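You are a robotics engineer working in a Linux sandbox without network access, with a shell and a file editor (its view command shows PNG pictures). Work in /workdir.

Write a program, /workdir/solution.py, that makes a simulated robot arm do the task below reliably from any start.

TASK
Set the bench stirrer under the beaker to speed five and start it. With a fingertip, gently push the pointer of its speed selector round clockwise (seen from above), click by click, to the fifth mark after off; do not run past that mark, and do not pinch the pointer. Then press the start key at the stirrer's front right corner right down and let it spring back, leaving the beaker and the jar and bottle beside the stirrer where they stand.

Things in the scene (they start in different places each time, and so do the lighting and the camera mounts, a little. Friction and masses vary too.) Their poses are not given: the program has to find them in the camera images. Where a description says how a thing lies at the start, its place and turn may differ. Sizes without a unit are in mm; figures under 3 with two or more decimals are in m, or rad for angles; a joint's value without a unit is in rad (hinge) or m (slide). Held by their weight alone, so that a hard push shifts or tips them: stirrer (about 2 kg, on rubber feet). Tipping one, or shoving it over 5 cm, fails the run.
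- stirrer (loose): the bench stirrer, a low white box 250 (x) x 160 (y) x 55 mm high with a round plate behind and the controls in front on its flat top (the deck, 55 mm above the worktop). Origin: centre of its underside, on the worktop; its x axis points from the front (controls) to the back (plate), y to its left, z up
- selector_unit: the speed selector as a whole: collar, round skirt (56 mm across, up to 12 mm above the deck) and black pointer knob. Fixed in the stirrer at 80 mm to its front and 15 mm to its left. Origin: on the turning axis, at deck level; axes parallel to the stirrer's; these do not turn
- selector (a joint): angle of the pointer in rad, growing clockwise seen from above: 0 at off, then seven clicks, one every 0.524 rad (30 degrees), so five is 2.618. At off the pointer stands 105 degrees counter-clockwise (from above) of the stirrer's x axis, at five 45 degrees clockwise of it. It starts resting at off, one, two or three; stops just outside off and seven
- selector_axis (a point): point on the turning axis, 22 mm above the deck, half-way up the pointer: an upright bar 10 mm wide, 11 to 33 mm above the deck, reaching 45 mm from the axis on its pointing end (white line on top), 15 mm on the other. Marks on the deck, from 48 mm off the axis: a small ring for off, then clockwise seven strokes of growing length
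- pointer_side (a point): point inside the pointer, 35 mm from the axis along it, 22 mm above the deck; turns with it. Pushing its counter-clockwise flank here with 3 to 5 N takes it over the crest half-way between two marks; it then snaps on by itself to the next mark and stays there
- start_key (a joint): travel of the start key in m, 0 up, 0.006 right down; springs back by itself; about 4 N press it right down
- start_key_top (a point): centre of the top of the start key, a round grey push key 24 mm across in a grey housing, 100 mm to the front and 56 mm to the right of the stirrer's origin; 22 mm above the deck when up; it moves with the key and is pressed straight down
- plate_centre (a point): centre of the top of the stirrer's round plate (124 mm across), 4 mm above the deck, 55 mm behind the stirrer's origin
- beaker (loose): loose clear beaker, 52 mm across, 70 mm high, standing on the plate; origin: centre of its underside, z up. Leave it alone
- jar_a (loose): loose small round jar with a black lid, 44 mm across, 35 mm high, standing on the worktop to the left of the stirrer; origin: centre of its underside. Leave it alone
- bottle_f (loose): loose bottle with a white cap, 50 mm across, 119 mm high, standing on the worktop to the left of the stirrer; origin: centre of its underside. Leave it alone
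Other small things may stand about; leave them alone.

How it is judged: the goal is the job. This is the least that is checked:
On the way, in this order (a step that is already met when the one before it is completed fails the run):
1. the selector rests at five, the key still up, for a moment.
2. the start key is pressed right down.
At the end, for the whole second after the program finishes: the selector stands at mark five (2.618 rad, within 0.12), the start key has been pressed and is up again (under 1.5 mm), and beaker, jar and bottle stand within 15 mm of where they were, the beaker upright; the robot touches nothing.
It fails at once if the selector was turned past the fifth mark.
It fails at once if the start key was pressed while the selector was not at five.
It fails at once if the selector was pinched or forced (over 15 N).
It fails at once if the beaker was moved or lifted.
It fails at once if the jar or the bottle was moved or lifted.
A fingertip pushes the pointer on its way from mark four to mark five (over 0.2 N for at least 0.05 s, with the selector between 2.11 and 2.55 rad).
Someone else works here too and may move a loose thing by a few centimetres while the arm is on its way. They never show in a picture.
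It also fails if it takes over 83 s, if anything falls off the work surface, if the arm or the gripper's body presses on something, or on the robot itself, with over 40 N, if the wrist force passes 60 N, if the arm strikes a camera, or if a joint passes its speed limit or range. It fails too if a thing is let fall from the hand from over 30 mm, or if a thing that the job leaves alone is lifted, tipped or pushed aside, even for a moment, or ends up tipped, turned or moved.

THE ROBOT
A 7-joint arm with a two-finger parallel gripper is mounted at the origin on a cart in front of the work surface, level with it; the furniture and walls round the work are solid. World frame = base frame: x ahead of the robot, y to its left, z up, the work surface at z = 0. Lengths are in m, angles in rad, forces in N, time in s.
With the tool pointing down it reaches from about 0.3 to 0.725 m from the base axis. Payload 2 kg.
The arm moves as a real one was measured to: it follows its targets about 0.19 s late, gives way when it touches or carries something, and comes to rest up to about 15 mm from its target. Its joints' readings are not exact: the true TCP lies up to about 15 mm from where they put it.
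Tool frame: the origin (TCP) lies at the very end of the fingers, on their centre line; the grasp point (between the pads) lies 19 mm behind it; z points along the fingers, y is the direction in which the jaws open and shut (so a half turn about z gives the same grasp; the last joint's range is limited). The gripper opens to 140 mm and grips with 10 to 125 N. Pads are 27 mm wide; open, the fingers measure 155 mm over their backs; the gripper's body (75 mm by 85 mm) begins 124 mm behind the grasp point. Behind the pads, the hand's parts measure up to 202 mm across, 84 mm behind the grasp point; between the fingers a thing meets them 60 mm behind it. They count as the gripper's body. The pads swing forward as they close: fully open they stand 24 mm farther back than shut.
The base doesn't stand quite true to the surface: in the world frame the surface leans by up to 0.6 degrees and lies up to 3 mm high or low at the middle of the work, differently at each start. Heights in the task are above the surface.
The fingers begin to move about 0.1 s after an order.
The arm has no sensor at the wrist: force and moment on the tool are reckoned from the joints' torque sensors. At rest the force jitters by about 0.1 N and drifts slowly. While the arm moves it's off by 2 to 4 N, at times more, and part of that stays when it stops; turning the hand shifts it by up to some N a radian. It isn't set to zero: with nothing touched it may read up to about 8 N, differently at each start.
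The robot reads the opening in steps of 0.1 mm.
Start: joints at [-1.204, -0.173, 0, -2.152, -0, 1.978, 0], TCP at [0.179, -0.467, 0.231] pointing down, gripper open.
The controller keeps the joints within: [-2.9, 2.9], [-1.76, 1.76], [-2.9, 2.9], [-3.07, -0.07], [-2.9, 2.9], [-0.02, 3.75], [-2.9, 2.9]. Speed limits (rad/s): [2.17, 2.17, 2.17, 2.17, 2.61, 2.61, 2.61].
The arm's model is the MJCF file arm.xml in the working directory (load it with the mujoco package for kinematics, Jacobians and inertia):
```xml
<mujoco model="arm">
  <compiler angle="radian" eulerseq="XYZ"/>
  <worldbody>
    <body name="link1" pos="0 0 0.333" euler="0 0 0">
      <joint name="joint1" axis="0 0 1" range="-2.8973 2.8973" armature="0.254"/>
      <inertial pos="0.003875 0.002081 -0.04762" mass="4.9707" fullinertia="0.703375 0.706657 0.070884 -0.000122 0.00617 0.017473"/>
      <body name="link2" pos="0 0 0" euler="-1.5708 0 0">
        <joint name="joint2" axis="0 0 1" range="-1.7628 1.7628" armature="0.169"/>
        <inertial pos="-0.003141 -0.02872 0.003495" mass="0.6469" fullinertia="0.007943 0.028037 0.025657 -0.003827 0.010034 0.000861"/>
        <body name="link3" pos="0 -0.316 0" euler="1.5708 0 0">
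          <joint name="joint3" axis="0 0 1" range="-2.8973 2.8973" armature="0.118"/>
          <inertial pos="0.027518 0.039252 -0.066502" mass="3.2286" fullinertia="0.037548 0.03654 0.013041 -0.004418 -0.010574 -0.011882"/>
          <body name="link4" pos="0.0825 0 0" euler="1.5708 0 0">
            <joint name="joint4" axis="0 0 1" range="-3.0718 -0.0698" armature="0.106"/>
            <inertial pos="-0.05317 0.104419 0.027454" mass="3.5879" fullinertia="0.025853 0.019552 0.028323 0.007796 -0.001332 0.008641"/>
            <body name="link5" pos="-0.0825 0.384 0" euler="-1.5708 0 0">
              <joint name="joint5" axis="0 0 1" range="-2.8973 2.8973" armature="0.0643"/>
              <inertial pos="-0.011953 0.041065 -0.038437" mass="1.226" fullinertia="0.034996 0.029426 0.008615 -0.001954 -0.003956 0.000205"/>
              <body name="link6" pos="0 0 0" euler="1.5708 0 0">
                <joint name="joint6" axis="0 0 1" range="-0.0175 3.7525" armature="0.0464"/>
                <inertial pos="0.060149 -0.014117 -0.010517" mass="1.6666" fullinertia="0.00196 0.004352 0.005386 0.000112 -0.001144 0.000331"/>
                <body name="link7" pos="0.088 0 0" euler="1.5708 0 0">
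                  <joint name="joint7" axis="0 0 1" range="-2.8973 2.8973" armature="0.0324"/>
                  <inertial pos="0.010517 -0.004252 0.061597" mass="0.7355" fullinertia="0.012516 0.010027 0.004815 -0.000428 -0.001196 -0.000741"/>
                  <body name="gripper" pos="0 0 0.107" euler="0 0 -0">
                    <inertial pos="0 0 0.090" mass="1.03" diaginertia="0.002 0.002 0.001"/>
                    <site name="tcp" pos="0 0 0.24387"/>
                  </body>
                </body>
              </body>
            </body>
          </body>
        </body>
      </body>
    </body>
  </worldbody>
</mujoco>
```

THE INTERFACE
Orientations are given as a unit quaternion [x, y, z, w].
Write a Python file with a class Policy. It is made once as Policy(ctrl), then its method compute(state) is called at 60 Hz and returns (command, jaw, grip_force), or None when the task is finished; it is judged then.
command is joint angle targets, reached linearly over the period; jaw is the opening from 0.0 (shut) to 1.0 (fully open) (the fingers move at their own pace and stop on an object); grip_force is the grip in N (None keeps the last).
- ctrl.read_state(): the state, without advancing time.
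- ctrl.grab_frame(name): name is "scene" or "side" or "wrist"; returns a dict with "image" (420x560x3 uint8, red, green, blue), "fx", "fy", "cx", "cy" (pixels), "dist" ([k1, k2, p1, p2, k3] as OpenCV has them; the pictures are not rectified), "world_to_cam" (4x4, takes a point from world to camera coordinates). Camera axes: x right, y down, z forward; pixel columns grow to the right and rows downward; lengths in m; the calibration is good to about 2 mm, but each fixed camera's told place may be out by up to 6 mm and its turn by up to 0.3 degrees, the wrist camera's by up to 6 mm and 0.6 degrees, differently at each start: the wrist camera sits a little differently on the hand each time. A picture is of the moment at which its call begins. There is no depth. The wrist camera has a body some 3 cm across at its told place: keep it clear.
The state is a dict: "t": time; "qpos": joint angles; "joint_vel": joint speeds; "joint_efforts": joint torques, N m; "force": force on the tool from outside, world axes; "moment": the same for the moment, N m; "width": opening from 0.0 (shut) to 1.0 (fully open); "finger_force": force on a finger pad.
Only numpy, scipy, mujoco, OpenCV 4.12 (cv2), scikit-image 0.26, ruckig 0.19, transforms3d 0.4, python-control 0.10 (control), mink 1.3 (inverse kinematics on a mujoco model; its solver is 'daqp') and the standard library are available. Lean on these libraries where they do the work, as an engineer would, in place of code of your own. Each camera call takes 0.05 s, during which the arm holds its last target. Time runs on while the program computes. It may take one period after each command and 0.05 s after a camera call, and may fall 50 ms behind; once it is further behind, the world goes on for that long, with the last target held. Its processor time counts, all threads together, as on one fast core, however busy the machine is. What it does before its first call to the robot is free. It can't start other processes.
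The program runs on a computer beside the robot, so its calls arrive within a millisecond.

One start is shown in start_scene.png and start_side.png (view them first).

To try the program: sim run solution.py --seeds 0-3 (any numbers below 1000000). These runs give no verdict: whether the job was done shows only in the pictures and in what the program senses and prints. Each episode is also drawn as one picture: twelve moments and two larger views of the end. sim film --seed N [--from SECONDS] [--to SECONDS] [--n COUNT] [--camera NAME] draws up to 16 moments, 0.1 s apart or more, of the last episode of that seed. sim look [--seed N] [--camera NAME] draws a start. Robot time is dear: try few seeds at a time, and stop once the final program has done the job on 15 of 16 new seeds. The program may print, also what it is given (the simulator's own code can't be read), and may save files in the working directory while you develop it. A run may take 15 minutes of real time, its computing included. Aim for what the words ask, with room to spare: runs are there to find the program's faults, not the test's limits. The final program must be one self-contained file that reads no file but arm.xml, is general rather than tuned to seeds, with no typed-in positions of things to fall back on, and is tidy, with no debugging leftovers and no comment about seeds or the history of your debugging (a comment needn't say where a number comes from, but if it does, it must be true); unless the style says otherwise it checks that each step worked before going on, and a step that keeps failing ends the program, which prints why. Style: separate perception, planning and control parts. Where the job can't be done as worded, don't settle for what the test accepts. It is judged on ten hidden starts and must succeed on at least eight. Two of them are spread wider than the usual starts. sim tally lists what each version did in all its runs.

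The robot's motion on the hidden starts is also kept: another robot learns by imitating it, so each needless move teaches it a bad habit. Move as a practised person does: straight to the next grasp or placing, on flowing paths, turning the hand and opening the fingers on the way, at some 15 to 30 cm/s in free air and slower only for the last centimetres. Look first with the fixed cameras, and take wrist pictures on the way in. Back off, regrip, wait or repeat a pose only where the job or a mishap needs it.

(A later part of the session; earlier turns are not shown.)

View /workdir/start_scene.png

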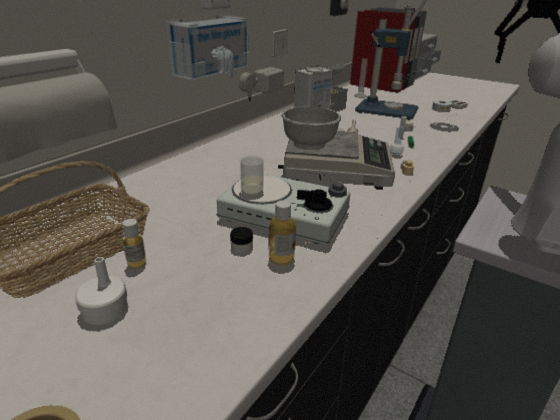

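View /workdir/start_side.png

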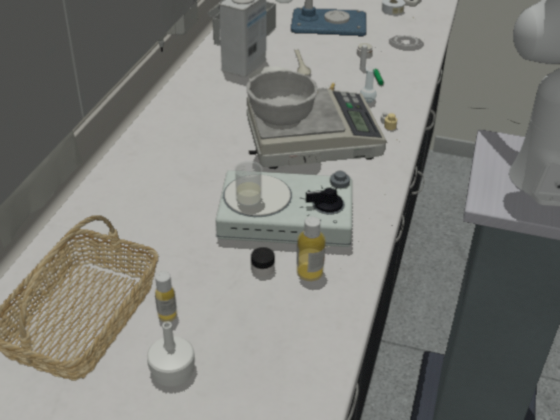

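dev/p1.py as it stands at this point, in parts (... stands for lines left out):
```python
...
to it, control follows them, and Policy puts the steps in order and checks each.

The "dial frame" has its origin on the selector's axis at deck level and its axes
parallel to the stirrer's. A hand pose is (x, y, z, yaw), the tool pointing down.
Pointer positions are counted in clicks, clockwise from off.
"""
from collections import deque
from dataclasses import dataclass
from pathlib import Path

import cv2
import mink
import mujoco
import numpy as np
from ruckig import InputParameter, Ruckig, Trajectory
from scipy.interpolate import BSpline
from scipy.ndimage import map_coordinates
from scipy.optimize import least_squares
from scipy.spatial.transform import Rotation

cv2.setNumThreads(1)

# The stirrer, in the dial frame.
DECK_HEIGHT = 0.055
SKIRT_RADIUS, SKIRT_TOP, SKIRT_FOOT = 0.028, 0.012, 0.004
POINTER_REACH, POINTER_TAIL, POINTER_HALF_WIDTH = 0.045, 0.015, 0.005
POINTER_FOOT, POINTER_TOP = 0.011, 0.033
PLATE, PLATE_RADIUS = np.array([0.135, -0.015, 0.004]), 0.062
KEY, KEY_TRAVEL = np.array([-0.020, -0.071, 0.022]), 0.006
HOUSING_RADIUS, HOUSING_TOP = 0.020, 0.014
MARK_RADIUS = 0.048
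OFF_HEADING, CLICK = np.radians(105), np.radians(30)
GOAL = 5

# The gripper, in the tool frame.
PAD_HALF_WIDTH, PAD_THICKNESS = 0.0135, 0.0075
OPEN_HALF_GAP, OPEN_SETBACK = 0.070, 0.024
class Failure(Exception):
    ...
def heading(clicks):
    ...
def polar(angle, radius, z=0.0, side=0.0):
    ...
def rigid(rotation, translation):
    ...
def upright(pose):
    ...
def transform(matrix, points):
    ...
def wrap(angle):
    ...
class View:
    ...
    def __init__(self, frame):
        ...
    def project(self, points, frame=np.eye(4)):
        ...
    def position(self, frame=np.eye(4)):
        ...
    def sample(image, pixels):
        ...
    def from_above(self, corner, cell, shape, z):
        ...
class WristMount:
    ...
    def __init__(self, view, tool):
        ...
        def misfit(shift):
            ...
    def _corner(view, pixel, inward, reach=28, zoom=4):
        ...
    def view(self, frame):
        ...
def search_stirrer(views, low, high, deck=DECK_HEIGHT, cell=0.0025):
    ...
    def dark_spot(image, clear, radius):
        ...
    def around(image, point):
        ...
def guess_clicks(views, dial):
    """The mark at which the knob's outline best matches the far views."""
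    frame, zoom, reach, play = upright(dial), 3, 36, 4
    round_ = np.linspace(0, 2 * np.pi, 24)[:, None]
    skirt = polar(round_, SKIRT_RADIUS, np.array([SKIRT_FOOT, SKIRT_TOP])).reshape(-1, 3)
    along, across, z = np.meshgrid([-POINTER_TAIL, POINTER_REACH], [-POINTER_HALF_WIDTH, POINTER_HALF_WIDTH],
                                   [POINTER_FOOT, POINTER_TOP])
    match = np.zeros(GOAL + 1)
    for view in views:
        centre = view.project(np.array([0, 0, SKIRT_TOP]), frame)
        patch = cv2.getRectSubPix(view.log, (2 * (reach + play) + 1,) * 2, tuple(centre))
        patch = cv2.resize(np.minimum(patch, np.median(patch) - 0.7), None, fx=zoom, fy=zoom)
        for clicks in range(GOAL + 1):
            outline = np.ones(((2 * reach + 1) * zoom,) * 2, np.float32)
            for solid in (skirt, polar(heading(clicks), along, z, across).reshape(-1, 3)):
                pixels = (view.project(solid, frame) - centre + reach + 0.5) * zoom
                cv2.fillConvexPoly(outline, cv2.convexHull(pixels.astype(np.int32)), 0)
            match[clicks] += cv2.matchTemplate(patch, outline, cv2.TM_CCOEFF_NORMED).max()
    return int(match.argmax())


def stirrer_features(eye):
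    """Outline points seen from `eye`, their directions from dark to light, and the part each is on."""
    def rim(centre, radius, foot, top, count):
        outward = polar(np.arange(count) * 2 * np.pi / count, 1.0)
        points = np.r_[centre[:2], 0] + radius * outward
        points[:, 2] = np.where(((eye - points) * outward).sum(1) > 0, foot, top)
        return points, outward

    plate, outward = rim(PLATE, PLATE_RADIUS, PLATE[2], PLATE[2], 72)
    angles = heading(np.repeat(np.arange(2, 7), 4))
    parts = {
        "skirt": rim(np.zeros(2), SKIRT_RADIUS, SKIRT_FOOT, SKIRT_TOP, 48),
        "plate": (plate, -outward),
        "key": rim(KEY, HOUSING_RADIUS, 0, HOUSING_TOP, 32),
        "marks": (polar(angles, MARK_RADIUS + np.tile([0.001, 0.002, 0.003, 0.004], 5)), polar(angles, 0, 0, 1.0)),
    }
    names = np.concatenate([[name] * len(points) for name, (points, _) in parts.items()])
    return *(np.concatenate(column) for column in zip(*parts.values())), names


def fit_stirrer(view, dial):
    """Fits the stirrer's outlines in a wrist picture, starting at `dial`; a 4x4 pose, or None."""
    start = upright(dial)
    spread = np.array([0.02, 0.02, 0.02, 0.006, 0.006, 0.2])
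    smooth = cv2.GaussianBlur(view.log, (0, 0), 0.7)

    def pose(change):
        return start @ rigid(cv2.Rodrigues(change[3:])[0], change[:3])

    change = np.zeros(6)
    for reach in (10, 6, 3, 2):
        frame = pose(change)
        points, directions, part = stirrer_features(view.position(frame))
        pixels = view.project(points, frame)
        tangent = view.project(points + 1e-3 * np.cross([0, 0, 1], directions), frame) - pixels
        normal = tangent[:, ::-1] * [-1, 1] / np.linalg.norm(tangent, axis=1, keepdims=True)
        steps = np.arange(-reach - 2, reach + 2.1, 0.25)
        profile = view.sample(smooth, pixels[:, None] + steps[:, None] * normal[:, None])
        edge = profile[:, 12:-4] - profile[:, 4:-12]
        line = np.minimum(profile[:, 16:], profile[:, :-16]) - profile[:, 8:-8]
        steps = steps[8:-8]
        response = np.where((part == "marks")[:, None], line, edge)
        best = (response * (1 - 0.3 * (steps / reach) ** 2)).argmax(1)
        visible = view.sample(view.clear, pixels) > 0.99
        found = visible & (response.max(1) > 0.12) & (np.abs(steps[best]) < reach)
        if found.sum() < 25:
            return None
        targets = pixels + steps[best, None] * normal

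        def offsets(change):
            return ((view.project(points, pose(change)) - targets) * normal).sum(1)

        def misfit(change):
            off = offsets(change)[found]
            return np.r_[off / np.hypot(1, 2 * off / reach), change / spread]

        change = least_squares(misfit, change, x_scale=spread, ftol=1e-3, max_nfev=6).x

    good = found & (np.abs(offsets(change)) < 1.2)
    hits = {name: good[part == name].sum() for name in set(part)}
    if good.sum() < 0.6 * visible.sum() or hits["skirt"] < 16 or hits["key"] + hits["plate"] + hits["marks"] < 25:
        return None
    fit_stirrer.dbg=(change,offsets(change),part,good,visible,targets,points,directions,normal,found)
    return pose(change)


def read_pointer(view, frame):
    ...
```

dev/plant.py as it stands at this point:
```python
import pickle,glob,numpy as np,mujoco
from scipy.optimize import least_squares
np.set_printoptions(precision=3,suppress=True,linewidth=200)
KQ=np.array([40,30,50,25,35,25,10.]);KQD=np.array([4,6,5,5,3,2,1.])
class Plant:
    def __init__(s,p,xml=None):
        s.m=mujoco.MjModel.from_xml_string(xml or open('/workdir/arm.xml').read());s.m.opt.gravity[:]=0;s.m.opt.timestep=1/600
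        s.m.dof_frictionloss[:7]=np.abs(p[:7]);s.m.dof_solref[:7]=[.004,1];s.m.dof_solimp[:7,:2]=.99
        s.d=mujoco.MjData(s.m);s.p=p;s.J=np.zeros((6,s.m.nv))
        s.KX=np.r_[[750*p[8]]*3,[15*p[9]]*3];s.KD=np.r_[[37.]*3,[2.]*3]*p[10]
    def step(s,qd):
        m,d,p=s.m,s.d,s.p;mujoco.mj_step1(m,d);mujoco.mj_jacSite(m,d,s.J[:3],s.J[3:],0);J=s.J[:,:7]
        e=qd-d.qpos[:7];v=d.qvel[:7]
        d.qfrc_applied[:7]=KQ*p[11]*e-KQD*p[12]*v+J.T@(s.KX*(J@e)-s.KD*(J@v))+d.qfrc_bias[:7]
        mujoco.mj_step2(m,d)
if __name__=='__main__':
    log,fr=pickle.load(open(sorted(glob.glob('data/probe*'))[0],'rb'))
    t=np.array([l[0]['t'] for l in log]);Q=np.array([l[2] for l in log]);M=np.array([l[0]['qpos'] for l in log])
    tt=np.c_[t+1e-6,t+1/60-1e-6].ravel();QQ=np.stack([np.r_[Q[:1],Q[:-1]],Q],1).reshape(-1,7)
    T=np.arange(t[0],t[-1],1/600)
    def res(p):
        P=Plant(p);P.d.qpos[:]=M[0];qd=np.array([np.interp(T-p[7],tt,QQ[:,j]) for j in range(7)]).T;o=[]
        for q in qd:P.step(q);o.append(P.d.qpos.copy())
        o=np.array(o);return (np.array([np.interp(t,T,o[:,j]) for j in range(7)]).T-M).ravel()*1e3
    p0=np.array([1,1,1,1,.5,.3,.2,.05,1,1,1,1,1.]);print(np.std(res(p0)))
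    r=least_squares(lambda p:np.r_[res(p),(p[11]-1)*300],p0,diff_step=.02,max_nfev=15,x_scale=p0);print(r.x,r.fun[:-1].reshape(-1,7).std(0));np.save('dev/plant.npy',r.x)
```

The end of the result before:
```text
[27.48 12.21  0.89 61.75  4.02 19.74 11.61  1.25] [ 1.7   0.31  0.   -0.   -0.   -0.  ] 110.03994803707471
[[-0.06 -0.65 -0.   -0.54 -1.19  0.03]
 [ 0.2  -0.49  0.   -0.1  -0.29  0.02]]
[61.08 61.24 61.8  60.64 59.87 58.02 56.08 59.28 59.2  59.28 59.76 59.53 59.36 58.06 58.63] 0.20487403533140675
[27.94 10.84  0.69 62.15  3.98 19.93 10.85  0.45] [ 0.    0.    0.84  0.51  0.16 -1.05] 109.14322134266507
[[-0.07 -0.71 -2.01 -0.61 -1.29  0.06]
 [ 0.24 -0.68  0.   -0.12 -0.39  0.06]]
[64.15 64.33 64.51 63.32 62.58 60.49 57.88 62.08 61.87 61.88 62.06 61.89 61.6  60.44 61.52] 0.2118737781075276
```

```bash
cd /workdir; python - <<'E'
s=open('dev/p1.py').read()
s=s.replace("0.028, 0.012, 0.004","0.0275, 0.012, 0.001").replace("HOUSING_RADIUS, HOUSING_TOP = 0.020, 0.014","HOUSING_RADIUS, HOUSING_TOP = 0.0197, 0.012").replace("HOUSING_RADIUS, 0, HOUSING_TOP","HOUSING_RADIUS, 0.001, HOUSING_TOP")
s=s.replace("from dataclasses import dataclass\n","")
s=s.replace("frame, zoom, reach, play = upright(dial), 3, 36, 4","frame, zoom, reach, play = upright(dial), 2, 30, 4").replace("np.zeros(GOAL + 1)","np.zeros(GOAL)").replace("range(GOAL + 1)","range(GOAL)")
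s=s.replace("np.repeat(np.arange(2, 7), 4)","np.repeat(np.arange(1, 7), 4)").replace("np.tile([0.001, 0.002, 0.003, 0.004], 5)","np.tile(np.linspace(0.001, 0.0035, 4), 6)")
s=s.replace('''def fit_stirrer(view, dial):
    """Fits the stirrer's outlines in a wrist picture, starting at `dial`; a 4x4 pose, or None."""
    start = upright(dial)
    spread = np.array([0.02, 0.02, 0.02, 0.006, 0.006, 0.2])
''','''def fit_stirrer(view, dial, height_spread):
    """Fits the stirrer's outlines in a wrist picture, starting at `dial`; a 4x4 pose, or None."""
    start = upright(dial)
    spread = np.array([0.02, 0.02, height_spread, 0.008, 0.008, 0.2])
''')
import re
s=re.sub(r"    fit_stirrer.dbg.*\n","",s)
s+='''
class Perception:
    """Keeps the estimate of the dial's pose and of the pointer's position up to date."""

    def __init__(self, ctrl, tool):
        self.ctrl = ctrl
        self.mount = WristMount(View(ctrl.grab_frame("wrist")), tool)
        self.dial = None
        self.clicks = None
        self.survey()

    def survey(self):
        """Finds the stirrer with the fixed cameras, near where it last was if that is known."""
        views = [View(self.ctrl.grab_frame(name)) for name in ("scene", "side")]
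        if self.dial is None:
            dial, score = search_stirrer(views, (0.15, -0.8), (0.95, 0.8))
        else:
            dial, score = search_stirrer(views, self.dial[:2] - 0.25, self.dial[:2] + 0.25)
        if score < 0.4:
            raise Failure("the fixed cameras do not show the stirrer")
        if self.clicks is None:
            self.clicks = guess_clicks(views, dial)
        self.dial = dial

    def look(self):
        """Takes a wrist picture; True if it gave both the dial's pose and the pointer's position."""
        view = self.mount.view(self.ctrl.grab_frame("wrist"))
        plate = view.project(PLATE + polar(np.arange(24) * np.pi / 12, PLATE_RADIUS), upright(self.dial))
        # The scale, and so the height, is only well seen with most of the plate in the picture.
        height_spread = 0.02 if view.sample(view.clear, plate).mean() > 0.6 or not self.seen_close else 0.0003
        frame = fit_stirrer(view, self.dial, height_spread) if self.seen_close else None
        if frame is None:
            rough, _ = search_stirrer([view], self.dial[:2] - 0.22, self.dial[:2] + 0.22, self.dial[2])
            frame = fit_stirrer(view, rough, height_spread)
        if frame is None:
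            return False
        self.dial = np.r_[frame[:3, 3], np.arctan2(frame[1, 0], frame[0, 0])]
        self.seen_close = True
        clicks = read_pointer(view, frame)
        if clicks is not None:
            self.clicks = clicks
        return clicks is not None


# ------------------------------------------------------------------ planning

PUSH_RADIUS = 0.035        # where along the pointer the fingertip pushes
PUSH_HEIGHT = 0.017        # of the fingertip's end above the deck
PUSH_SLANT = np.radians(20)  # hand turned back from the pointer, so that only one finger's edge touches
CLEAR_HEIGHT = POINTER_TOP + 0.015
RUN_UP = 0.65              # clicks behind the pointer at which the fingertip comes down
FAST, DESCENT, PUSHING, GENTLE = 0.28, 0.11, 0.045, 0.018


def to_world(anchor, pose):
    return np.r_[transform(upright(anchor), pose[:3]), pose[3] + anchor[3]]


def to_local(anchor, pose):
    return np.r_[transform(np.linalg.inv(upright(anchor)), pose[:3]), pose[3] - anchor[3]]


def at_height(pose, z):
    return np.r_[pose[:2], z, pose[3]]


def pushing_pose(clicks):
    """Hand pose, in the dial frame, at which the fingertip just touches a pointer at `clicks`."""
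    yaw = heading(clicks) + PUSH_SLANT
    contact = polar(heading(clicks), PUSH_RADIUS, PUSH_HEIGHT, POINTER_HALF_WIDTH)
    return np.r_[contact + polar(yaw, PAD_HALF_WIDTH, side=PAD_THICKNESS), yaw]


def pushed_to(dial, hand):
    """The pointer position, in clicks, that the fingertip of a hand at `hand` would just touch."""
    local = to_local(dial, hand)
    x, y, _ = local[:3] - polar(local[3], PAD_HALF_WIDTH, side=PAD_THICKNESS)
    angle = np.arctan2(y, x) - np.arcsin(POINTER_HALF_WIDTH / max(np.hypot(x, y), POINTER_HALF_WIDTH))
    return (OFF_HEADING - angle) / CLICK


class Route:
    """A smooth curve along (pose, speed) waypoints, looked up by the distance travelled."""

    def __init__(self, waypoints):
        points = np.array([np.r_[pose, speed] for pose, speed in waypoints])
        count, degree = len(points), 2
        knots = np.r_[[0] * degree, np.arange(count - degree + 1), [count - degree] * degree]
        steps = np.linspace(0, count - degree, 150 * count)
        self._samples = BSpline(knots, points, degree)(steps)
        moves = np.diff(self._samples[:, :4], axis=0) * [1, 1, 1, 0.01]
        self._distances = np.r_[0, np.cumsum(np.linalg.norm(moves, axis=1))]
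        self.length = self._distances[-1]
        self.waypoint_distances = np.interp((knots[1:-2] + knots[2:-1]) / 2, steps, self._distances)

    def pose(self, distance):
        return np.array([np.interp(distance, self._distances, column) for column in self._samples.T[:4]])

    def speed(self, distance, braking):
        """The top speed here from which every later speed can be reached by `braking`."""
        ahead = self._distances >= min(distance, self.length)
        return np.sqrt(np.min(self._samples[ahead, 4] ** 2 + 2 * braking * (self._distances[ahead] - distance).clip(0)))


class TurnRoute(Route):
    """Over to the pointer, down behind it and round with it.

    Its anchor is the dial frame turned so that the pointer starts at zero clicks.
    """

    def __init__(self, hand, anchor):
        start, entry = to_local(anchor, hand), pushing_pose(-RUN_UP)
        if np.linalg.norm(start[:2] - entry[:2]) > 0.2:
            waypoints = self._transit(hand, anchor, entry)
        else:
            top = max(start[2] + 0.005, CLEAR_HEIGHT + 0.045)
            waypoints = [(start, DESCENT), (at_height(start, top), DESCENT), (at_height(entry, top), DESCENT)]
        gate = len(waypoints) + 1
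        waypoints += [(at_height(entry, CLEAR_HEIGHT + rise), DESCENT) for rise in (0.015, 0)]
        waypoints += [(at_height(entry, POINTER_TOP), 0.07), (entry, PUSHING)]
        self._clicks = np.arange(-0.2, GOAL + 0.5, 0.2)
        super().__init__(waypoints + [(pushing_pose(clicks), PUSHING) for clicks in self._clicks])
        self.gate = self.waypoint_distances[gate]

    @staticmethod
    def _transit(hand, anchor, entry):
        """Bows round the robot's base, high over the bench, and turns the hand on the way."""
        above = to_world(anchor, at_height(entry, 0.135))
        middle = (hand + above) / 2
        middle[:2] *= max(1, 0.42 / np.linalg.norm(middle[:2]))
        middle[2] = max(hand[2], above[2]) + 0.01
        near = above + 0.10 / np.linalg.norm((middle - above)[:3]) * (middle - above) * [1, 1, 1, 0.5]
        return [(to_local(anchor, pose), speed)
                for pose, speed in ((hand, FAST), (middle, FAST), (near, FAST), (above, 0.13))]

    def distance_at(self, clicks):
        """Distance along the route at which the pointer has been pushed by `clicks`."""
        return np.interp(clicks, self._clicks, self.waypoint_distances[-len(self._clicks):])


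class KeyRoute(Route):
    """Up, over the pointer and straight down on the key; its anchor is the dial frame."""

    def __init__(self, hand, anchor):
        start = to_local(anchor, hand)
        key = np.r_[KEY, start[3]]
        top = max(start[2] + 0.002, CLEAR_HEIGHT + 0.014)
        super().__init__([
            (start, DESCENT), (at_height(start, (start[2] + top) / 2), DESCENT),
            (at_height(start, top), 0.15), (at_height(key, top), 0.15),
            (at_height(key, KEY[2] + 0.018), 0.08), (at_height(key, KEY[2] + 0.005), GENTLE),
            (at_height(key, KEY[2] - KEY_TRAVEL), GENTLE), (at_height(key, KEY[2] - KEY_TRAVEL - 0.012), GENTLE)])
        self.gate = self.waypoint_distances[5]


def lift_route(hand, anchor, height):
    """Straight up to `height` above the deck."""
    start = to_local(anchor, hand)
    return Route([(at_height(start, z), DESCENT) for z in np.linspace(start[2], max(height, start[2] + 0.005), 3)])


# ------------------------------------------------------------------- control

PERIOD, ARM_LAG, CAMERA_CALL = 1 / 60, 0.19, 0.05


class Smoother:
    """Brings a vector to rest at its target within limits on speed, acceleration and jerk."""

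    def __init__(self, value, speed, acceleration, jerk):
        count = len(value)
        self._ruckig, self._trajectory, self._input = Ruckig(count), Trajectory(count), InputParameter(count)
        self._input.current_position = value
        self._input.max_acceleration, self._input.max_jerk = acceleration, jerk
        self.value, self.target, self.speed = np.array(value, float), np.array(value, float), speed
        self.time_left = 0.0

    def step(self, dt):
        given = self._input
        given.target_position, given.max_velocity = self.target, self.speed
        self._ruckig.calculate(given, self._trajectory)
        given.current_position, given.current_velocity, given.current_acceleration = self._trajectory.at_time(dt)
        self.value, self.time_left = np.array(given.current_position), max(self._trajectory.duration - dt, 0)
        return self.value


class Follower:
    """Runs along a route as far as allowed, while the route's anchor glides to its newest estimate."""

    def __init__(self, route, anchor, stop_at):
        self.route, self.stop_at, self.top_speed = route, stop_at, FAST
        self.progress = Smoother([0.0], [FAST], [0.6], [5.0])
        self.anchor = Smoother(anchor, [0.12, 0.12, 0.08, 1.0], [0.5, 0.5, 0.4, 4.0], [4.0, 4.0, 4.0, 30.0])
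        self.pose = to_world(anchor, route.pose(0))

    @property
    def distance(self):
        return self.progress.value[0]

    @property
    def stopped(self):
        return self.progress.time_left == 0 and abs(self.distance - self.stop_at) < 1e-4

    def step(self, dt):
        self.progress.target = [self.stop_at]
        self.progress.speed = [min(self.top_speed, self.route.speed(self.distance + 0.003, braking=0.3))]
        self.pose = to_world(self.anchor.step(dt), self.route.pose(self.progress.step(dt)[0]))
        return self.pose


class Arm:
    """Turns hand poses into joint targets and takes out the error that joint friction leaves."""

    GAIN, INTEGRAL_GAIN, MOST_CORRECTION = 0.7, 4.0, 0.014

    def __init__(self):
        path = Path(__file__).with_name("arm.xml")
        model = mujoco.MjModel.from_xml_path(str(path if path.exists() else "arm.xml"))
        self._measured, self._commanded = mink.Configuration(model), mink.Configuration(model)
        self._reach = mink.FrameTask("tcp", "site", position_cost=1.0, orientation_cost=1.0)
        self._elbow = mink.PostureTask(model, cost=[0, 0, 0.05, 0, 0, 0, 0])
        self._limits = [mink.ConfigurationLimit(model)]
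        self._history, self._forces = deque(maxlen=30), deque(maxlen=4)
        self._integral = np.zeros(3)
        self.time = None

    def sense(self, state):
        if self.time is None:
            self._commanded.update(state["qpos"])
            self._elbow.set_target(state["qpos"])
        self.time = state["t"]
        self._measured.update(state["qpos"])
        self.tool = self._measured.get_transform_frame_to_world("tcp", "site").as_matrix()
        self.hand = np.r_[self.tool[:3, 3], np.arctan2(self.tool[1, 0], self.tool[0, 0])]
        self._forces.append(state["force"])
        self.force = np.mean(self._forces, axis=0)

    def joint_targets(self, pose):
        self._history.append(np.r_[self.time + PERIOD, pose[:3]])
        times, *path = np.transpose(self._history)
        self.error = np.array([np.interp(self.time - ARM_LAG, times, axis) for axis in path]) - self.hand[:3]
        self._integral += self.INTEGRAL_GAIN * PERIOD * self.error
        self._integral *= min(1, self.MOST_CORRECTION / (np.linalg.norm(self._integral) + 1e-9))
        position = pose[:3] + self.GAIN * self.error + self._integral
        rotation = Rotation.from_euler("xz", [np.pi, pose[3]]).as_matrix()
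        self._reach.set_target(mink.SE3.from_matrix(rigid(rotation, position)))
        for _ in range(2):
            step = mink.solve_ik(self._commanded, [self._reach, self._elbow], 1.0, "daqp", 1e-5, limits=self._limits)
            self._commanded.integrate_inplace(step, 1.0)
        return self._commanded.q.copy()


# ---------------------------------------------------------------------- task

class Mishap(Exception):
    """A step went wrong in a way that lifting the hand and trying again may mend."""


class Policy:
    ATTEMPTS = 3
    GRIP = 40.0
    MOVED = 0.008           # a larger jump of the estimate means the stirrer was moved
    BLOCKED_FORCE = 10.0
    KEY_FORCE = 8.0         # twice what the key needs

    def __init__(self, ctrl):
        self.ctrl = ctrl
        self.arm = Arm()
        self.eyes = self.follower = None
        self._steps = self._job()

    def compute(self, state):
        self.arm.sense(state)
        try:
            dt = next(self._steps)
        except StopIteration:
            return None
        return self.arm.joint_targets(self.follower.step(dt)), 0.0, self.GRIP

    # Each step below is a generator that yields how far, in time, to move along the route.

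    def _job(self):
        try:
            self.eyes = Perception(self.ctrl, self.arm.tool)
            yield from self._attempt("turning the selector", self._turn_selector)
            yield from self._attempt("pressing the start key", self._press_key)
            print("Done: the selector is at five and the start key was pressed and let go.")
        except Failure as failure:
            print(f"Stopped: {failure}.")

    def _attempt(self, name, step):
        for _ in range(self.ATTEMPTS):
            try:
                return (yield from step())
            except Mishap as mishap:
                print(f"Mishap while {name}: {mishap}.")
                yield from self._lift(CLEAR_HEIGHT + 0.04)
        raise Failure(f"{name} failed {self.ATTEMPTS} times")

    def _follow(self, route_type, anchor):
        route = route_type(self.follower.pose if self.follower else self.arm.hand, anchor)
        self.follower = Follower(route, anchor, route.gate)
        return route

    def _wait(self, seconds):
        for _ in range(round(seconds / PERIOD)):
            yield PERIOD

    def _look(self):
        """A wrist picture in passing: the time it takes is made up half before and half after."""
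        yield PERIOD + CAMERA_CALL / 2
        seen = self.eyes.look()
        self.arm.sense(self.ctrl.read_state())
        yield PERIOD + CAMERA_CALL / 2
        return seen

    def _lift(self, height):
        dial = self.eyes.dial
        route = lift_route(self.follower.pose, dial, height)
        self.follower = Follower(route, dial, route.length)
        while not self.follower.stopped:
            yield PERIOD
        yield from self._wait(ARM_LAG)

    def _turn_selector(self):
        start = yield from self._approach_pointer()
        yield from self._push_pointer(start)

    def _pointer_anchor(self, start):
        return self.eyes.dial - [0, 0, 0, CLICK * start]

    def _approach_pointer(self):
        """Comes down towards the pointer, no lower than the gate until the wrist camera has placed it."""
        route = self._follow(TurnRoute, self._pointer_anchor(round(self.eyes.clicks)))
        while self.follower.distance < route.gate - 0.055:
            yield PERIOD
        for _ in range(3):
            for _ in range(3):
                if (yield from self._look()):
                    start = round(self.eyes.clicks)
                    if start > GOAL:
                        raise Failure("the selector is past five")
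                    self.follower.anchor.target = self._pointer_anchor(start)
                    yield PERIOD
                    while self.follower.anchor.time_left > 0.35:
                        yield PERIOD
                    return start
                yield from self._wait(0.15)
            self.eyes.survey()
            self.follower.anchor.target = self._pointer_anchor(round(self.eyes.clicks))
            yield from self._wait(0.7)
        raise Mishap("the wrist camera does not show the pointer")

    def _push_pointer(self, start):
        """Pushes until the fingertip is past the last crest and the pointer is seen to have snapped to five."""
        follower, route = self.follower, self.follower.route
        resting_force = self.arm.force
        next_look = route.gate - 0.012
        for aim in (GOAL - 0.18, GOAL - 0.08, GOAL + 0.02):
            follower.stop_at = route.distance_at(aim - start)
            deadline = np.inf
            while follower.distance < route.gate + 0.03 or pushed_to(self.eyes.dial, self.arm.hand) < aim - 0.08:
                resting_force = resting_force + (self.arm.force - resting_force) * PERIOD / 1.5
                if np.linalg.norm(self.arm.force - resting_force) > self.BLOCKED_FORCE:
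                    raise Mishap("the fingertip is blocked")
                if follower.distance > route.distance_at(GOAL - 0.7 - start):
                    follower.top_speed = 0.025
                if follower.stopped:
                    deadline = min(deadline, self.arm.time + 1.5)
                if self.arm.time > deadline:
                    raise Mishap("the pointer does not give way")
                if next_look < follower.distance < follower.stop_at - 0.01:
                    yield from self._keep_on_pointer(start)
                    next_look = follower.distance + 0.035
                else:
                    yield PERIOD
            if (yield from self._look()) and self._at_goal():
                return
        raise Mishap("the pointer was not seen to reach five")

    def _keep_on_pointer(self, start):
        """Takes out small errors from a new picture, and notices a stirrer that has moved."""
        before = self.eyes.dial
        if not (yield from self._look()):
            return
        if np.linalg.norm((self.eyes.dial - before) * [1, 1, 0, POINTER_REACH]) > self.MOVED:
            raise Mishap("the stirrer has moved")
        if self.eyes.clicks < pushed_to(self.eyes.dial, self.arm.hand) - 0.5:
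            raise Mishap("the fingertip has missed the pointer")
        self.follower.anchor.target = self._pointer_anchor(start)

    def _at_goal(self):
        if self.eyes.clicks > GOAL + 0.5:
            raise Failure("the selector is past five")
        return abs(self.eyes.clicks - GOAL) < 0.2

    def _press_key(self):
        route = self._follow(KeyRoute, self.eyes.dial)
        follower = self.follower
        while follower.distance < route.gate - 0.045:
            yield PERIOD
        if (yield from self._look()) and not self._at_goal():
            raise Failure("the selector has left five, so the key was not pressed")
        follower.anchor.target = self.eyes.dial
        yield PERIOD
        while follower.anchor.time_left > 0.3:
            yield PERIOD
        follower.stop_at = route.length
        while follower.distance < route.gate:
            yield PERIOD
        resting_force = self.arm.force[2]
        while self.arm.force[2] - resting_force < self.KEY_FORCE:
            if follower.stopped:
                raise Mishap("the fingertip did not meet the key")
            yield PERIOD
        depth = KEY[2] - to_local(self.eyes.dial, self.arm.hand)[2]
        if depth < 0:
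            raise Mishap("the fingertip was stopped above the key")
        yield from self._lift(KEY[2] + 0.035)
        if to_local(self.eyes.dial, self.arm.hand)[2] < KEY[2] + 0.015:
            raise Failure("the fingertip has not come clear of the key")
'''
s=s.replace("        self.dial = None\n        self.clicks = None\n","        self.dial = self.clicks = None\n").replace("        self.dial = dial\n","        self.dial, self.seen_close = dial, False\n")
open('solution.py','w').write(s)
E
cat > dev/mock.py <<'E'
import sys;sys.path[:0]=['/workdir','/workdir/dev']
import numpy as np,mujoco,solution as S,time
from plant import Plant
from collections import deque
np.set_printoptions(precision=2,suppress=True,linewidth=200)
def run(dial,start,F=4.5,shape='sin',err=np.zeros(4),fr=1,verbose=False):
    x=open('arm.xml').read().replace('<site name="tcp"','<geom name="f" type="box" size=".0135 .0075 .03" pos="0 0 0.21387" mass="0" solref=".005 1" friction=".8"/><site name="tcp"')
    x=x.replace('</worldbody>',f'''<body pos="{dial[0]} {dial[1]} {dial[2]}" euler="0 0 {dial[3]}"><body euler="0 0 1.8326"><joint axis="0 0 -1" damping=".004" armature="1e-4" frictionloss=".01"/><geom type="box" size=".03 .005 .011" pos=".015 0 .022" solref=".005 1"/></body>
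    <body pos="-.02 -.071 .016"><joint type="slide" axis="0 0 -1" range="0 .006" stiffness="600" damping="5" armature=".05" solreflimit=".004 1"/><geom type="cylinder" size=".012 .006" solref=".005 1"/></body></body></worldbody>''')
    p=np.load('dev/plant.npy');p[:7]*=fr;P=Plant(p,x);d=P.d;q0=np.array([-1.204,-.173,0,-2.152,0,1.978,0]);d.qpos[:7]=q0;d.qpos[7]=start*S.CLICK;mujoco.mj_forward(P.m,d)
    buf=deque([q0]*int(p[7]*600),maxlen=int(p[7]*600));L=[];cur=[q0]
    def force():
        f=np.zeros(6);o=np.zeros(3)
        for i in range(d.ncon): mujoco.mj_contactForce(P.m,d,i,f);c=d.contact[i];o+=(c.frame.reshape(3,3).T@f[:3])*(1 if c.geom[1]==0 else -1)
        return o
    def adv(q,n):
        a=cur[0]
        for i in range(n):
            buf.append(a+(q-a)*(i+1)/n);ph=d.qpos[7]/S.CLICK*2*np.pi
            d.qfrc_applied[7]=-F*.035*(np.sin(ph) if shape=='sin' else np.tanh(4*np.sin(ph)));P.step(buf[0])
        cur[0]=q
    class C:
        def read_state(s): return dict(t=d.time,qpos=d.qpos[:7].copy(),force=force())
    class E:
        def __init__(s,c,t): s.dial=dial+[.012,-.008,-.008,.04];s.clicks=start
        def look(s): s.clicks=d.qpos[7]/S.CLICK;s.dial=dial+err;adv(cur[0],30);return True
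    S.Perception=E;c=C();pol=S.Policy(c);ct=[]
    while d.time<40:
        t=time.process_time();o=pol.compute(c.read_state());ct.append(time.process_time()-t)
        if o is None:break
        adv(o[0],10);h=pol.arm.hand
        L.append(np.r_[d.time,S.to_local(dial,h)[:3]*1e3,pol.arm.error*1e3,S.pushed_to(dial,h),d.qpos[7]/S.CLICK,d.qpos[8]*1e3,force(),np.abs(d.qvel[:7]).max()])
    L=np.array(L);sp=np.r_[0,np.linalg.norm(np.diff(L[:,1:4],axis=0),axis=1)/np.diff(L[:,0])]
    if verbose: print(np.c_[L,sp][::6].tolist().__len__());[print(r) for r in np.c_[L,sp][::6]]
    low=(L[:,3]<33)&(L[:,2]>-45);f=np.linalg.norm(L[:,10:13],axis=1)
    print(f'T {d.time:.1f} finger max {L[low,7].max():.2f} sel max {L[:,8].max():.2f} end {L[-1,8]:.2f} key {L[:,9].max():.1f} Fsel {f[low].max():.1f} Fkey {f[~low].max():.1f} err {np.abs(L[low,4:7]).max(0)} tick {np.median(ct)*1e3:.1f}ms')
if __name__=='__main__':
    run(np.array([.43,.33,.055,.2]),1,verbose=True)
    for sh in('sin','sq'):
        for dial,st,fr in(([.34,.43,.055,.1],0,1),([.48,.28,.055,-.4],3,1.3),([.42,.4,.055,.4],2,.7)): run(np.array(dial),st,5,sh,fr=fr)
E
python dev/mock.py
```

```text
Done: the selector is at five and the start key was pressed and let go.
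109
[   0.02 -404.02 -730.78  175.81    0.      0.      0.      7.51    1.      0.      0.      0.      0.      0.      0.  ]
[   0.12 -404.02 -730.78  175.81    0.      0.      0.      7.51    1.      0.      0.      0.      0.      0.      0.01]
[   0.22 -403.98 -730.77  175.81   -0.04   -0.01    0.      7.51    1.      0.      0.      0.      0.      0.01    1.99]
[   0.32 -402.5  -730.01  175.27   -0.76   -0.08    0.57    7.51    1.      0.      0.      0.      0.      0.09   31.87]
[   0.42 -397.95 -726.95  173.87   -1.54    1.16    2.09    7.5     1.      0.      0.      0.      0.      0.22   76.01]
[   0.52 -389.94 -719.27  173.35   -1.74    2.35    2.87    7.49    1.      0.      0.      0.      0.      0.34  138.96]
[   0.62 -377.9  -706.    174.58   -1.78    2.45    2.01    7.49    1.      0.      0.      0.      0.      0.43  207.92]
[   0.72 -362.13 -688.07  176.45   -1.63    2.39    0.58    7.48    1.      0.      0.      0.      0.      0.48  257.76]
[   0.82 -344.46 -667.37  177.83   -1.09    2.51   -0.34    7.46    1.      0.      0.      0.      0.      0.54  280.61]
[   0.92 -326.1  -645.29  178.43   -0.93    1.58   -0.53    7.45    1.      0.      0.      0.      0.      0.59  290.29]
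[   1.02 -307.68 -622.88  178.62   -0.95    0.41   -0.37    7.43    1.      0.      0.      0.      0.      0.62  288.83]
[   1.12 -289.67 -600.72  178.71   -0.83   -0.3    -0.18    7.42    1.      0.      0.      0.      0.      0.64  283.25]
[   1.22 -272.02 -578.83  178.77   -0.63   -0.57   -0.05    7.4     1.      0.      0.      0.      0.      0.66  280.2 ]
[   1.32 -254.54 -556.95  178.8    -0.51   -0.66    0.04    7.38    1.      0.      0.      0.      0.      0.69  280.19]
[   1.42 -237.21 -534.88  178.78   -0.48   -0.77    0.1     7.36    1.      0.      0.      0.      0.      0.71  280.84]
[   1.52 -220.15 -512.58  178.67   -0.44   -0.9     0.12    7.33    1.      0.      0.      0.      0.      0.73  280.72]
[   1.62 -203.44 -490.07  178.47   -0.33   -1.01    0.14    7.31    1.      0.      0.      0.      0.      0.74  280.06]
[   1.72 -187.2  -467.29  178.21   -0.09   -1.12    0.09    7.29    1.      0.      0.      0.      0.      0.74  279.52]
[   1.82 -171.56 -444.17  178.07    0.37   -1.25   -0.21    7.26    1.      0.      0.      0.      0.      0.74  278.74]
[   1.92 -157.24 -420.4   178.08    1.77   -1.56   -0.83    7.24    1.      0.      0.      0.      0.      0.73  276.66]
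[   2.02 -144.32 -396.15  178.7     4.08   -1.83   -2.24    7.22    1.      0.      0.      0.      0.      0.72  273.39]
[   2.12 -131.33 -372.26  179.41    5.59   -1.54   -3.95    7.2     1.      0.      0.      0.      0.      0.7   271.83]
[   2.22 -117.47 -348.72  178.19    5.39   -0.8    -3.97    7.17    1.      0.      0.      0.      0.      0.69  275.15]
[   2.32 -103.45 -324.91  175.43    4.13   -0.09   -2.74    7.13    1.      0.      0.      0.      0.      0.67  279.38]
[   2.42  -90.29 -300.33  172.23    2.7     0.33   -1.42    7.09    1.      0.      0.      0.      0.      0.66  281.14]
[   2.52  -78.85 -274.87  169.07    1.62    0.5    -0.6     7.06    1.      0.      0.      0.      0.      0.65  280.8 ]
[   2.62  -69.67 -248.6   165.81    0.99    0.56   -0.22    7.04    1.      0.      0.      0.      0.      0.64  279.94]
[   2.72  -62.46 -221.8   162.41   -0.05    0.6    -0.36    7.03    1.      0.      0.      0.      0.      0.62  279.23]
[   2.82  -56.57 -194.81  158.96   -0.54    0.69   -0.66    7.03    1.      0.      0.      0.      0.      0.61  277.84]
[   2.92  -51.48 -167.85  155.35   -0.26    0.83   -0.79    7.03    1.      0.      0.      0.      0.      0.61  276.01]
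[   3.02  -46.53 -141.14  151.69    0.11    0.99   -0.83    7.05    1.      0.      0.      0.      0.      0.59  272.37]
[   3.12  -41.45 -114.94  148.05    0.26    1.15   -0.82    7.07    1.      0.      0.      0.      0.      0.56  267.08]
[  3.22 -36.27 -89.37 144.39   0.19   1.18  -0.7    7.09   1.     0.     0.     0.     0.     0.51 260.29]
[  3.32 -31.18 -64.72 140.75   0.03   1.21  -0.47   7.14   1.     0.     0.     0.     0.     0.44 249.45]
[  3.42 -26.37 -41.37 137.25  -0.12   1.15  -0.2    7.23   1.     0.     0.     0.     0.     0.43 233.91]
[  3.52 -22.03 -20.01 133.76  -0.19   1.24   0.34   7.44   1.     0.     0.     0.     0.     0.41 210.64]
[  3.62 -18.23  -1.43 129.15  -0.27   1.07   1.26   8.24   1.     0.     0.     0.     0.     0.38 184.09]
[  3.72 -15.09  13.67 122.62  -0.4    0.83   1.35   1.96   1.     0.     0.     0.     0.     0.34 156.16]
[  3.87 -11.83  28.22 108.55  -0.74   0.33   0.49   1.07   1.     0.     0.     0.     0.     0.26 130.24]
[  3.97 -10.53  32.66  97.36  -1.15  -0.69  -0.17   1.07   1.     0.     0.     0.     0.     0.22 113.6 ]
[  4.07  -9.71  34.53  85.97  -1.58  -2.28  -1.06   1.09   1.     0.     0.     0.     0.     0.24 116.21]
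[  4.17 -10.34  35.59  74.29  -1.16  -2.53  -0.17   1.02   1.     0.     0.     0.     0.     0.23 112.38]
[  4.32 -14.18  38.08  60.04  -2.42   0.16   0.96   0.73   1.     0.     0.     0.     0.     0.21  89.37]
[  4.42 -16.84  40.82  52.16  -3.26   1.3   -0.92   0.54   1.     0.     0.     0.     0.     0.21  89.09]
[  4.52 -19.09  43.13  43.74  -1.15   0.32  -0.58   0.41   1.     0.     0.     0.     0.     0.21  90.34]
[  4.62 -20.22  44.35  35.84   0.2   -0.65  -0.45   0.36   1.     0.     0.     0.     0.     0.17  75.15]
[  4.72 -20.31  44.43  28.95   0.3   -0.71  -0.12   0.35   1.     0.     0.     0.     0.     0.14  64.3 ]
[  4.82 -19.9   44.68  23.33   0.02  -1.    -0.09   0.37   1.     0.     0.     0.     0.     0.33  50.5 ]
[  4.97 -17.52  45.34  18.05   0.54  -0.57  -0.55   0.45   1.     0.     0.     0.     0.     0.72  28.47]
[  5.07 -14.72  46.07  16.93   2.32   0.6    0.07   0.56   1.     0.     0.     0.     0.     0.82  35.6 ]
[  5.17 -10.22  47.22  16.65   1.5    0.27   0.35   0.75   1.     0.     0.     0.     0.     0.85  52.69]
[ 5.27 -5.14 48.2  16.25  0.85 -0.2   0.75  0.96  1.    0.    0.    0.    0.    0.87 50.9 ]
[ 5.37 -0.74 48.79 15.91  0.94 -0.58  1.09  1.13  1.15  0.   -3.88 -0.66  1.34  0.89 37.47]
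[ 5.47  2.52 49.03 15.87  2.15 -0.79  1.13  1.24  1.26  0.   -4.73  0.03  0.09  0.88 32.87]
[ 5.57  6.62 48.76 15.89  2.49 -1.08  1.11  1.39  1.43  0.   -2.36  0.45 -0.73  0.85 49.24]
[ 5.67 12.94 47.1  16.02  0.37 -0.84  0.98  1.68  1.92  0.    0.    0.    0.    0.82 72.95]
[ 5.82 21.29 43.62 15.81 -1.96 -0.05  1.19  2.06  2.09  0.   -2.51  0.62  1.42  0.74 46.06]
[ 5.92 23.99 42.66 15.79  0.36 -1.09  1.21  2.15  2.16  0.   -3.25  2.19 -0.33  0.89 21.96]
[ 6.02 26.47 41.66 15.85  0.98 -1.82  1.15  2.22  2.25  0.   -3.58  3.1  -0.72  0.86 34.43]
[ 6.12 30.09 39.15 15.92  0.92 -1.98  1.08  2.39  2.43  0.   -1.38  2.03 -0.93  0.83 51.65]
[ 6.22 34.73 34.42 16.08 -0.78 -0.52  0.92  2.68  2.91  0.    0.    0.    0.    0.8  72.8 ]
[ 6.32 38.58 29.36 16.44 -1.99  1.08  0.56  2.96  3.01  0.    0.    0.    0.    0.84 53.94]
[ 6.42 40.84 26.42 16.6  -1.47  0.6   0.4   3.09  3.11  0.   -0.61  3.1  -0.61  0.88 25.33]
[ 6.52 42.38 24.83 16.65 -0.26 -1.34  0.35  3.14  3.16  0.   -0.46  4.37 -0.6   0.87 24.48]
[ 6.67 45.12 19.86 16.7   0.04 -2.31  0.3   3.35  3.39  0.   -1.1   3.14  1.13  0.73 50.73]
[ 6.77 46.9  14.26 16.52 -0.3  -1.58  0.48  3.6   4.19  0.    0.    0.    0.    0.81 68.76]
[ 6.87 48.67  7.99 16.24 -1.71  0.8   0.76  3.87  4.    0.    0.    0.    0.    0.83 59.67]
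[ 6.97 49.68  3.48 15.98 -2.1   0.87  1.02  4.03  4.06  0.   -0.1   1.74  1.49  0.87 35.03]
[ 7.07 50.22  1.04 15.85 -2.01 -1.12  1.15  4.1   4.12  0.    1.08  3.12  2.12  0.86 23.23]
[ 7.17 50.47 -1.51 15.7  -2.05 -3.02  1.3   4.17  4.19  0.    0.85  4.26  1.58  0.58 26.32]
[ 7.27 50.31 -4.   15.61 -2.12 -3.86  1.39  4.27  4.29  0.    1.64  4.33  0.99  0.35 25.26]
[ 7.37 49.65 -7.19 15.55 -2.08 -1.4   1.45  4.41  4.44  0.    1.64  1.67  0.33  0.39 39.39]
[  7.47  48.06 -11.42  15.5   -1.34   1.27   1.5    4.62   4.96   0.     0.     0.     0.     0.44  43.64]
[  7.57  46.45 -14.06  16.    -0.37   1.74   1.     4.75   5.01   0.     0.     0.     0.     0.45  23.99]
[  7.72  45.23 -15.56  16.8    0.21   0.05   0.2    4.83   5.     0.     0.     0.     0.     0.17   7.78]
[  7.82  45.08 -16.25  16.87   0.17   0.39   0.13   4.86   5.     0.     0.     0.     0.     0.07   7.17]
[  7.92  45.3  -16.7   17.79  -0.13   0.79  -0.41   4.87   5.     0.     0.     0.     0.     0.05  19.12]
[  8.02  45.14 -16.8   21.92   0.01   0.92  -0.45   4.87   5.     0.     0.     0.     0.     0.13  58.75]
[  8.12  44.94 -16.85  30.02   0.19   1.01   0.81   4.88   5.     0.     0.     0.     0.     0.23  95.21]
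[  8.22  44.56 -16.97  41.     0.54   1.2    1.35   4.9    5.     0.     0.     0.     0.     0.29 116.56]
[  8.32  40.84 -19.47  51.31   2.69   3.12   3.27   5.15   5.     0.     0.     0.     0.     0.26 110.37]
[  8.42  34.75 -24.59  58.33  -0.35  -0.73   1.7    5.6    5.     0.     0.     0.     0.     0.31 108.47]
[  8.52  25.75 -32.17  62.14  -2.21  -3.09  -0.48   6.2    5.     0.     0.     0.     0.     0.43 139.3 ]
[  8.67   6.86 -47.56  63.91  -0.74  -1.9   -2.05   7.01   5.     0.     0.     0.     0.     0.48 169.74]
[  8.77  -5.67 -58.01  63.71   0.3   -0.73  -2.95   7.29   5.     0.     0.     0.     0.     0.44 150.08]
[  8.87 -14.56 -65.62  59.16  -1.24  -2.55  -2.07   7.42   5.     0.     0.     0.     0.     0.39 114.68]
[  8.97 -20.06 -69.98  50.46   0.26  -0.98  -3.51   7.49   5.     0.     0.     0.     0.     0.24 101.73]
[  9.07 -23.02 -72.26  43.3    2.71   1.83  -3.92   7.52   5.     0.     0.     0.     0.     0.23  66.08]
[  9.17 -24.13 -72.82  38.26   3.68   2.61  -3.37   7.53   5.     0.     0.     0.     0.     0.18  44.01]
[  9.27 -23.78 -72.72  34.73   3.36   2.43  -3.93   7.53   5.     0.     0.     0.     0.     0.1   31.62]
[  9.37 -22.67 -72.35  31.61   2.35   1.85  -2.42   7.51   5.     0.     0.     0.     0.     0.09  36.07]
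[  9.47 -21.73 -72.03  28.26   1.49   1.36  -0.95   7.5    5.     0.     0.     0.     0.     0.07  31.76]
[  9.57 -21.16 -71.85  25.81   0.97   1.07  -0.34   7.49   5.     0.     0.     0.     0.     0.05  21.16]
[  9.67 -20.8  -71.74  24.03   0.64   0.88  -0.39   7.48   5.     0.     0.     0.     0.     0.04  16.81]
[  9.77 -20.5  -71.64  22.37   0.36   0.73  -0.57   7.48   5.     0.     0.     0.     0.     0.04  17.56]
[  9.87 -20.23 -71.55  20.58   0.11   0.59  -0.62   7.47   5.     1.69  -0.1   -0.06   1.04   0.04  17.83]
[  9.97 -19.97 -71.44  18.94  -0.12   0.43  -0.88   7.47   5.     3.19  -0.07  -0.07   1.97   0.04  15.82]
[ 10.07 -19.76 -71.3   17.41  -0.3    0.24  -1.21   7.46   5.     4.63  -0.05  -0.08   2.84   0.04  15.66]
[ 10.17 -19.61 -71.16  15.78  -0.42   0.08  -1.43   7.46   5.     6.17  -0.03  -0.06   4.55   0.04  17.08]
[ 10.27 -19.39 -71.02  14.68  -0.6   -0.1   -2.15   7.46   5.     6.84  -0.1   -0.12   9.55   0.02   4.83]
[ 10.37 -19.24 -70.92  14.42  -0.73  -0.23  -3.76   7.46   5.     7.05   0.03  -0.03  11.54   0.03   4.13]
[ 10.47 -19.22 -70.87  14.06  -0.74  -0.28  -5.12   7.46   5.     7.29   0.01  -0.04  13.11   0.     1.8 ]
[ 10.57 -19.13 -70.8   14.11  -0.82  -0.37  -4.04   7.46   5.     7.2   -0.36  -0.26  12.28   0.01   3.58]
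[ 10.67 -18.39 -70.5   14.82  -1.48  -0.81   1.24   7.45   5.     6.51  -0.45  -0.3    5.86   0.03  14.96]
[ 10.77 -17.53 -70.15  17.22  -2.25  -1.32   9.15   7.43   5.     3.73  -0.12  -0.1    1.99   0.12  40.14]
[ 10.87 -17.64 -70.14  25.24  -2.14  -1.32  12.15   7.43   5.     0.02   0.     0.     0.     0.31 108.94]
[ 10.97 -18.42 -70.36  38.37  -1.42  -0.94   9.69   7.45   5.     0.     0.     0.     0.     0.31 136.25]
[ 11.07 -19.51 -70.7   49.75  -0.42  -0.39   5.41   7.47   5.     0.     0.     0.     0.     0.18  92.6 ]
[ 11.17 -20.21 -70.92  55.7    0.22  -0.03   1.27   7.48   5.    -0.     0.     0.     0.     0.06  38.81]
T 11.2 finger max 4.88 sel max 5.19 end 5.00 key 7.3 Fsel 5.1 Fkey 13.1 err [2.59 3.95 1.51] tick 0.9ms
Done: the selector is at five and the start key was pressed and let go.
T 12.0 finger max 4.88 sel max 5.20 end 5.00 key 7.4 Fsel 10.6 Fkey 13.7 err [2.72 3.24 3.01] tick 0.9ms
Done: the selector is at five and the start key was pressed and let go.
T 9.9 finger max 4.88 sel max 5.17 end 5.00 key 7.4 Fsel 6.4 Fkey 13.8 err [3.18 4.31 4.01] tick 0.8ms
Done: the selector is at five and the start key was pressed and let go.
T 10.9 finger max 4.88 sel max 5.12 end 5.00 key 7.3 Fsel 5.6 Fkey 13.4 err [2.47 3.83 1.17] tick 0.8ms
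Done: the selector is at five and the start key was pressed and let go.
T 12.0 finger max 4.89 sel max 5.21 end 5.00 key 7.3 Fsel 9.9 Fkey 13.0 err [2.83 3.11 2.72] tick 0.9ms
Done: the selector is at five and the start key was pressed and let go.
T 9.9 finger max 4.90 sel max 5.18 end 5.00 key 7.4 Fsel 10.1 Fkey 13.7 err [3.37 4.69 4.07] tick 0.8ms
Done: the selector is at five and the start key was pressed and let go.
T 10.9 finger max 4.88 sel max 5.14 end 5.00 key 7.3 Fsel 5.6 Fkey 13.7 err [2.71 3.78 1.11] tick 1.0ms
```

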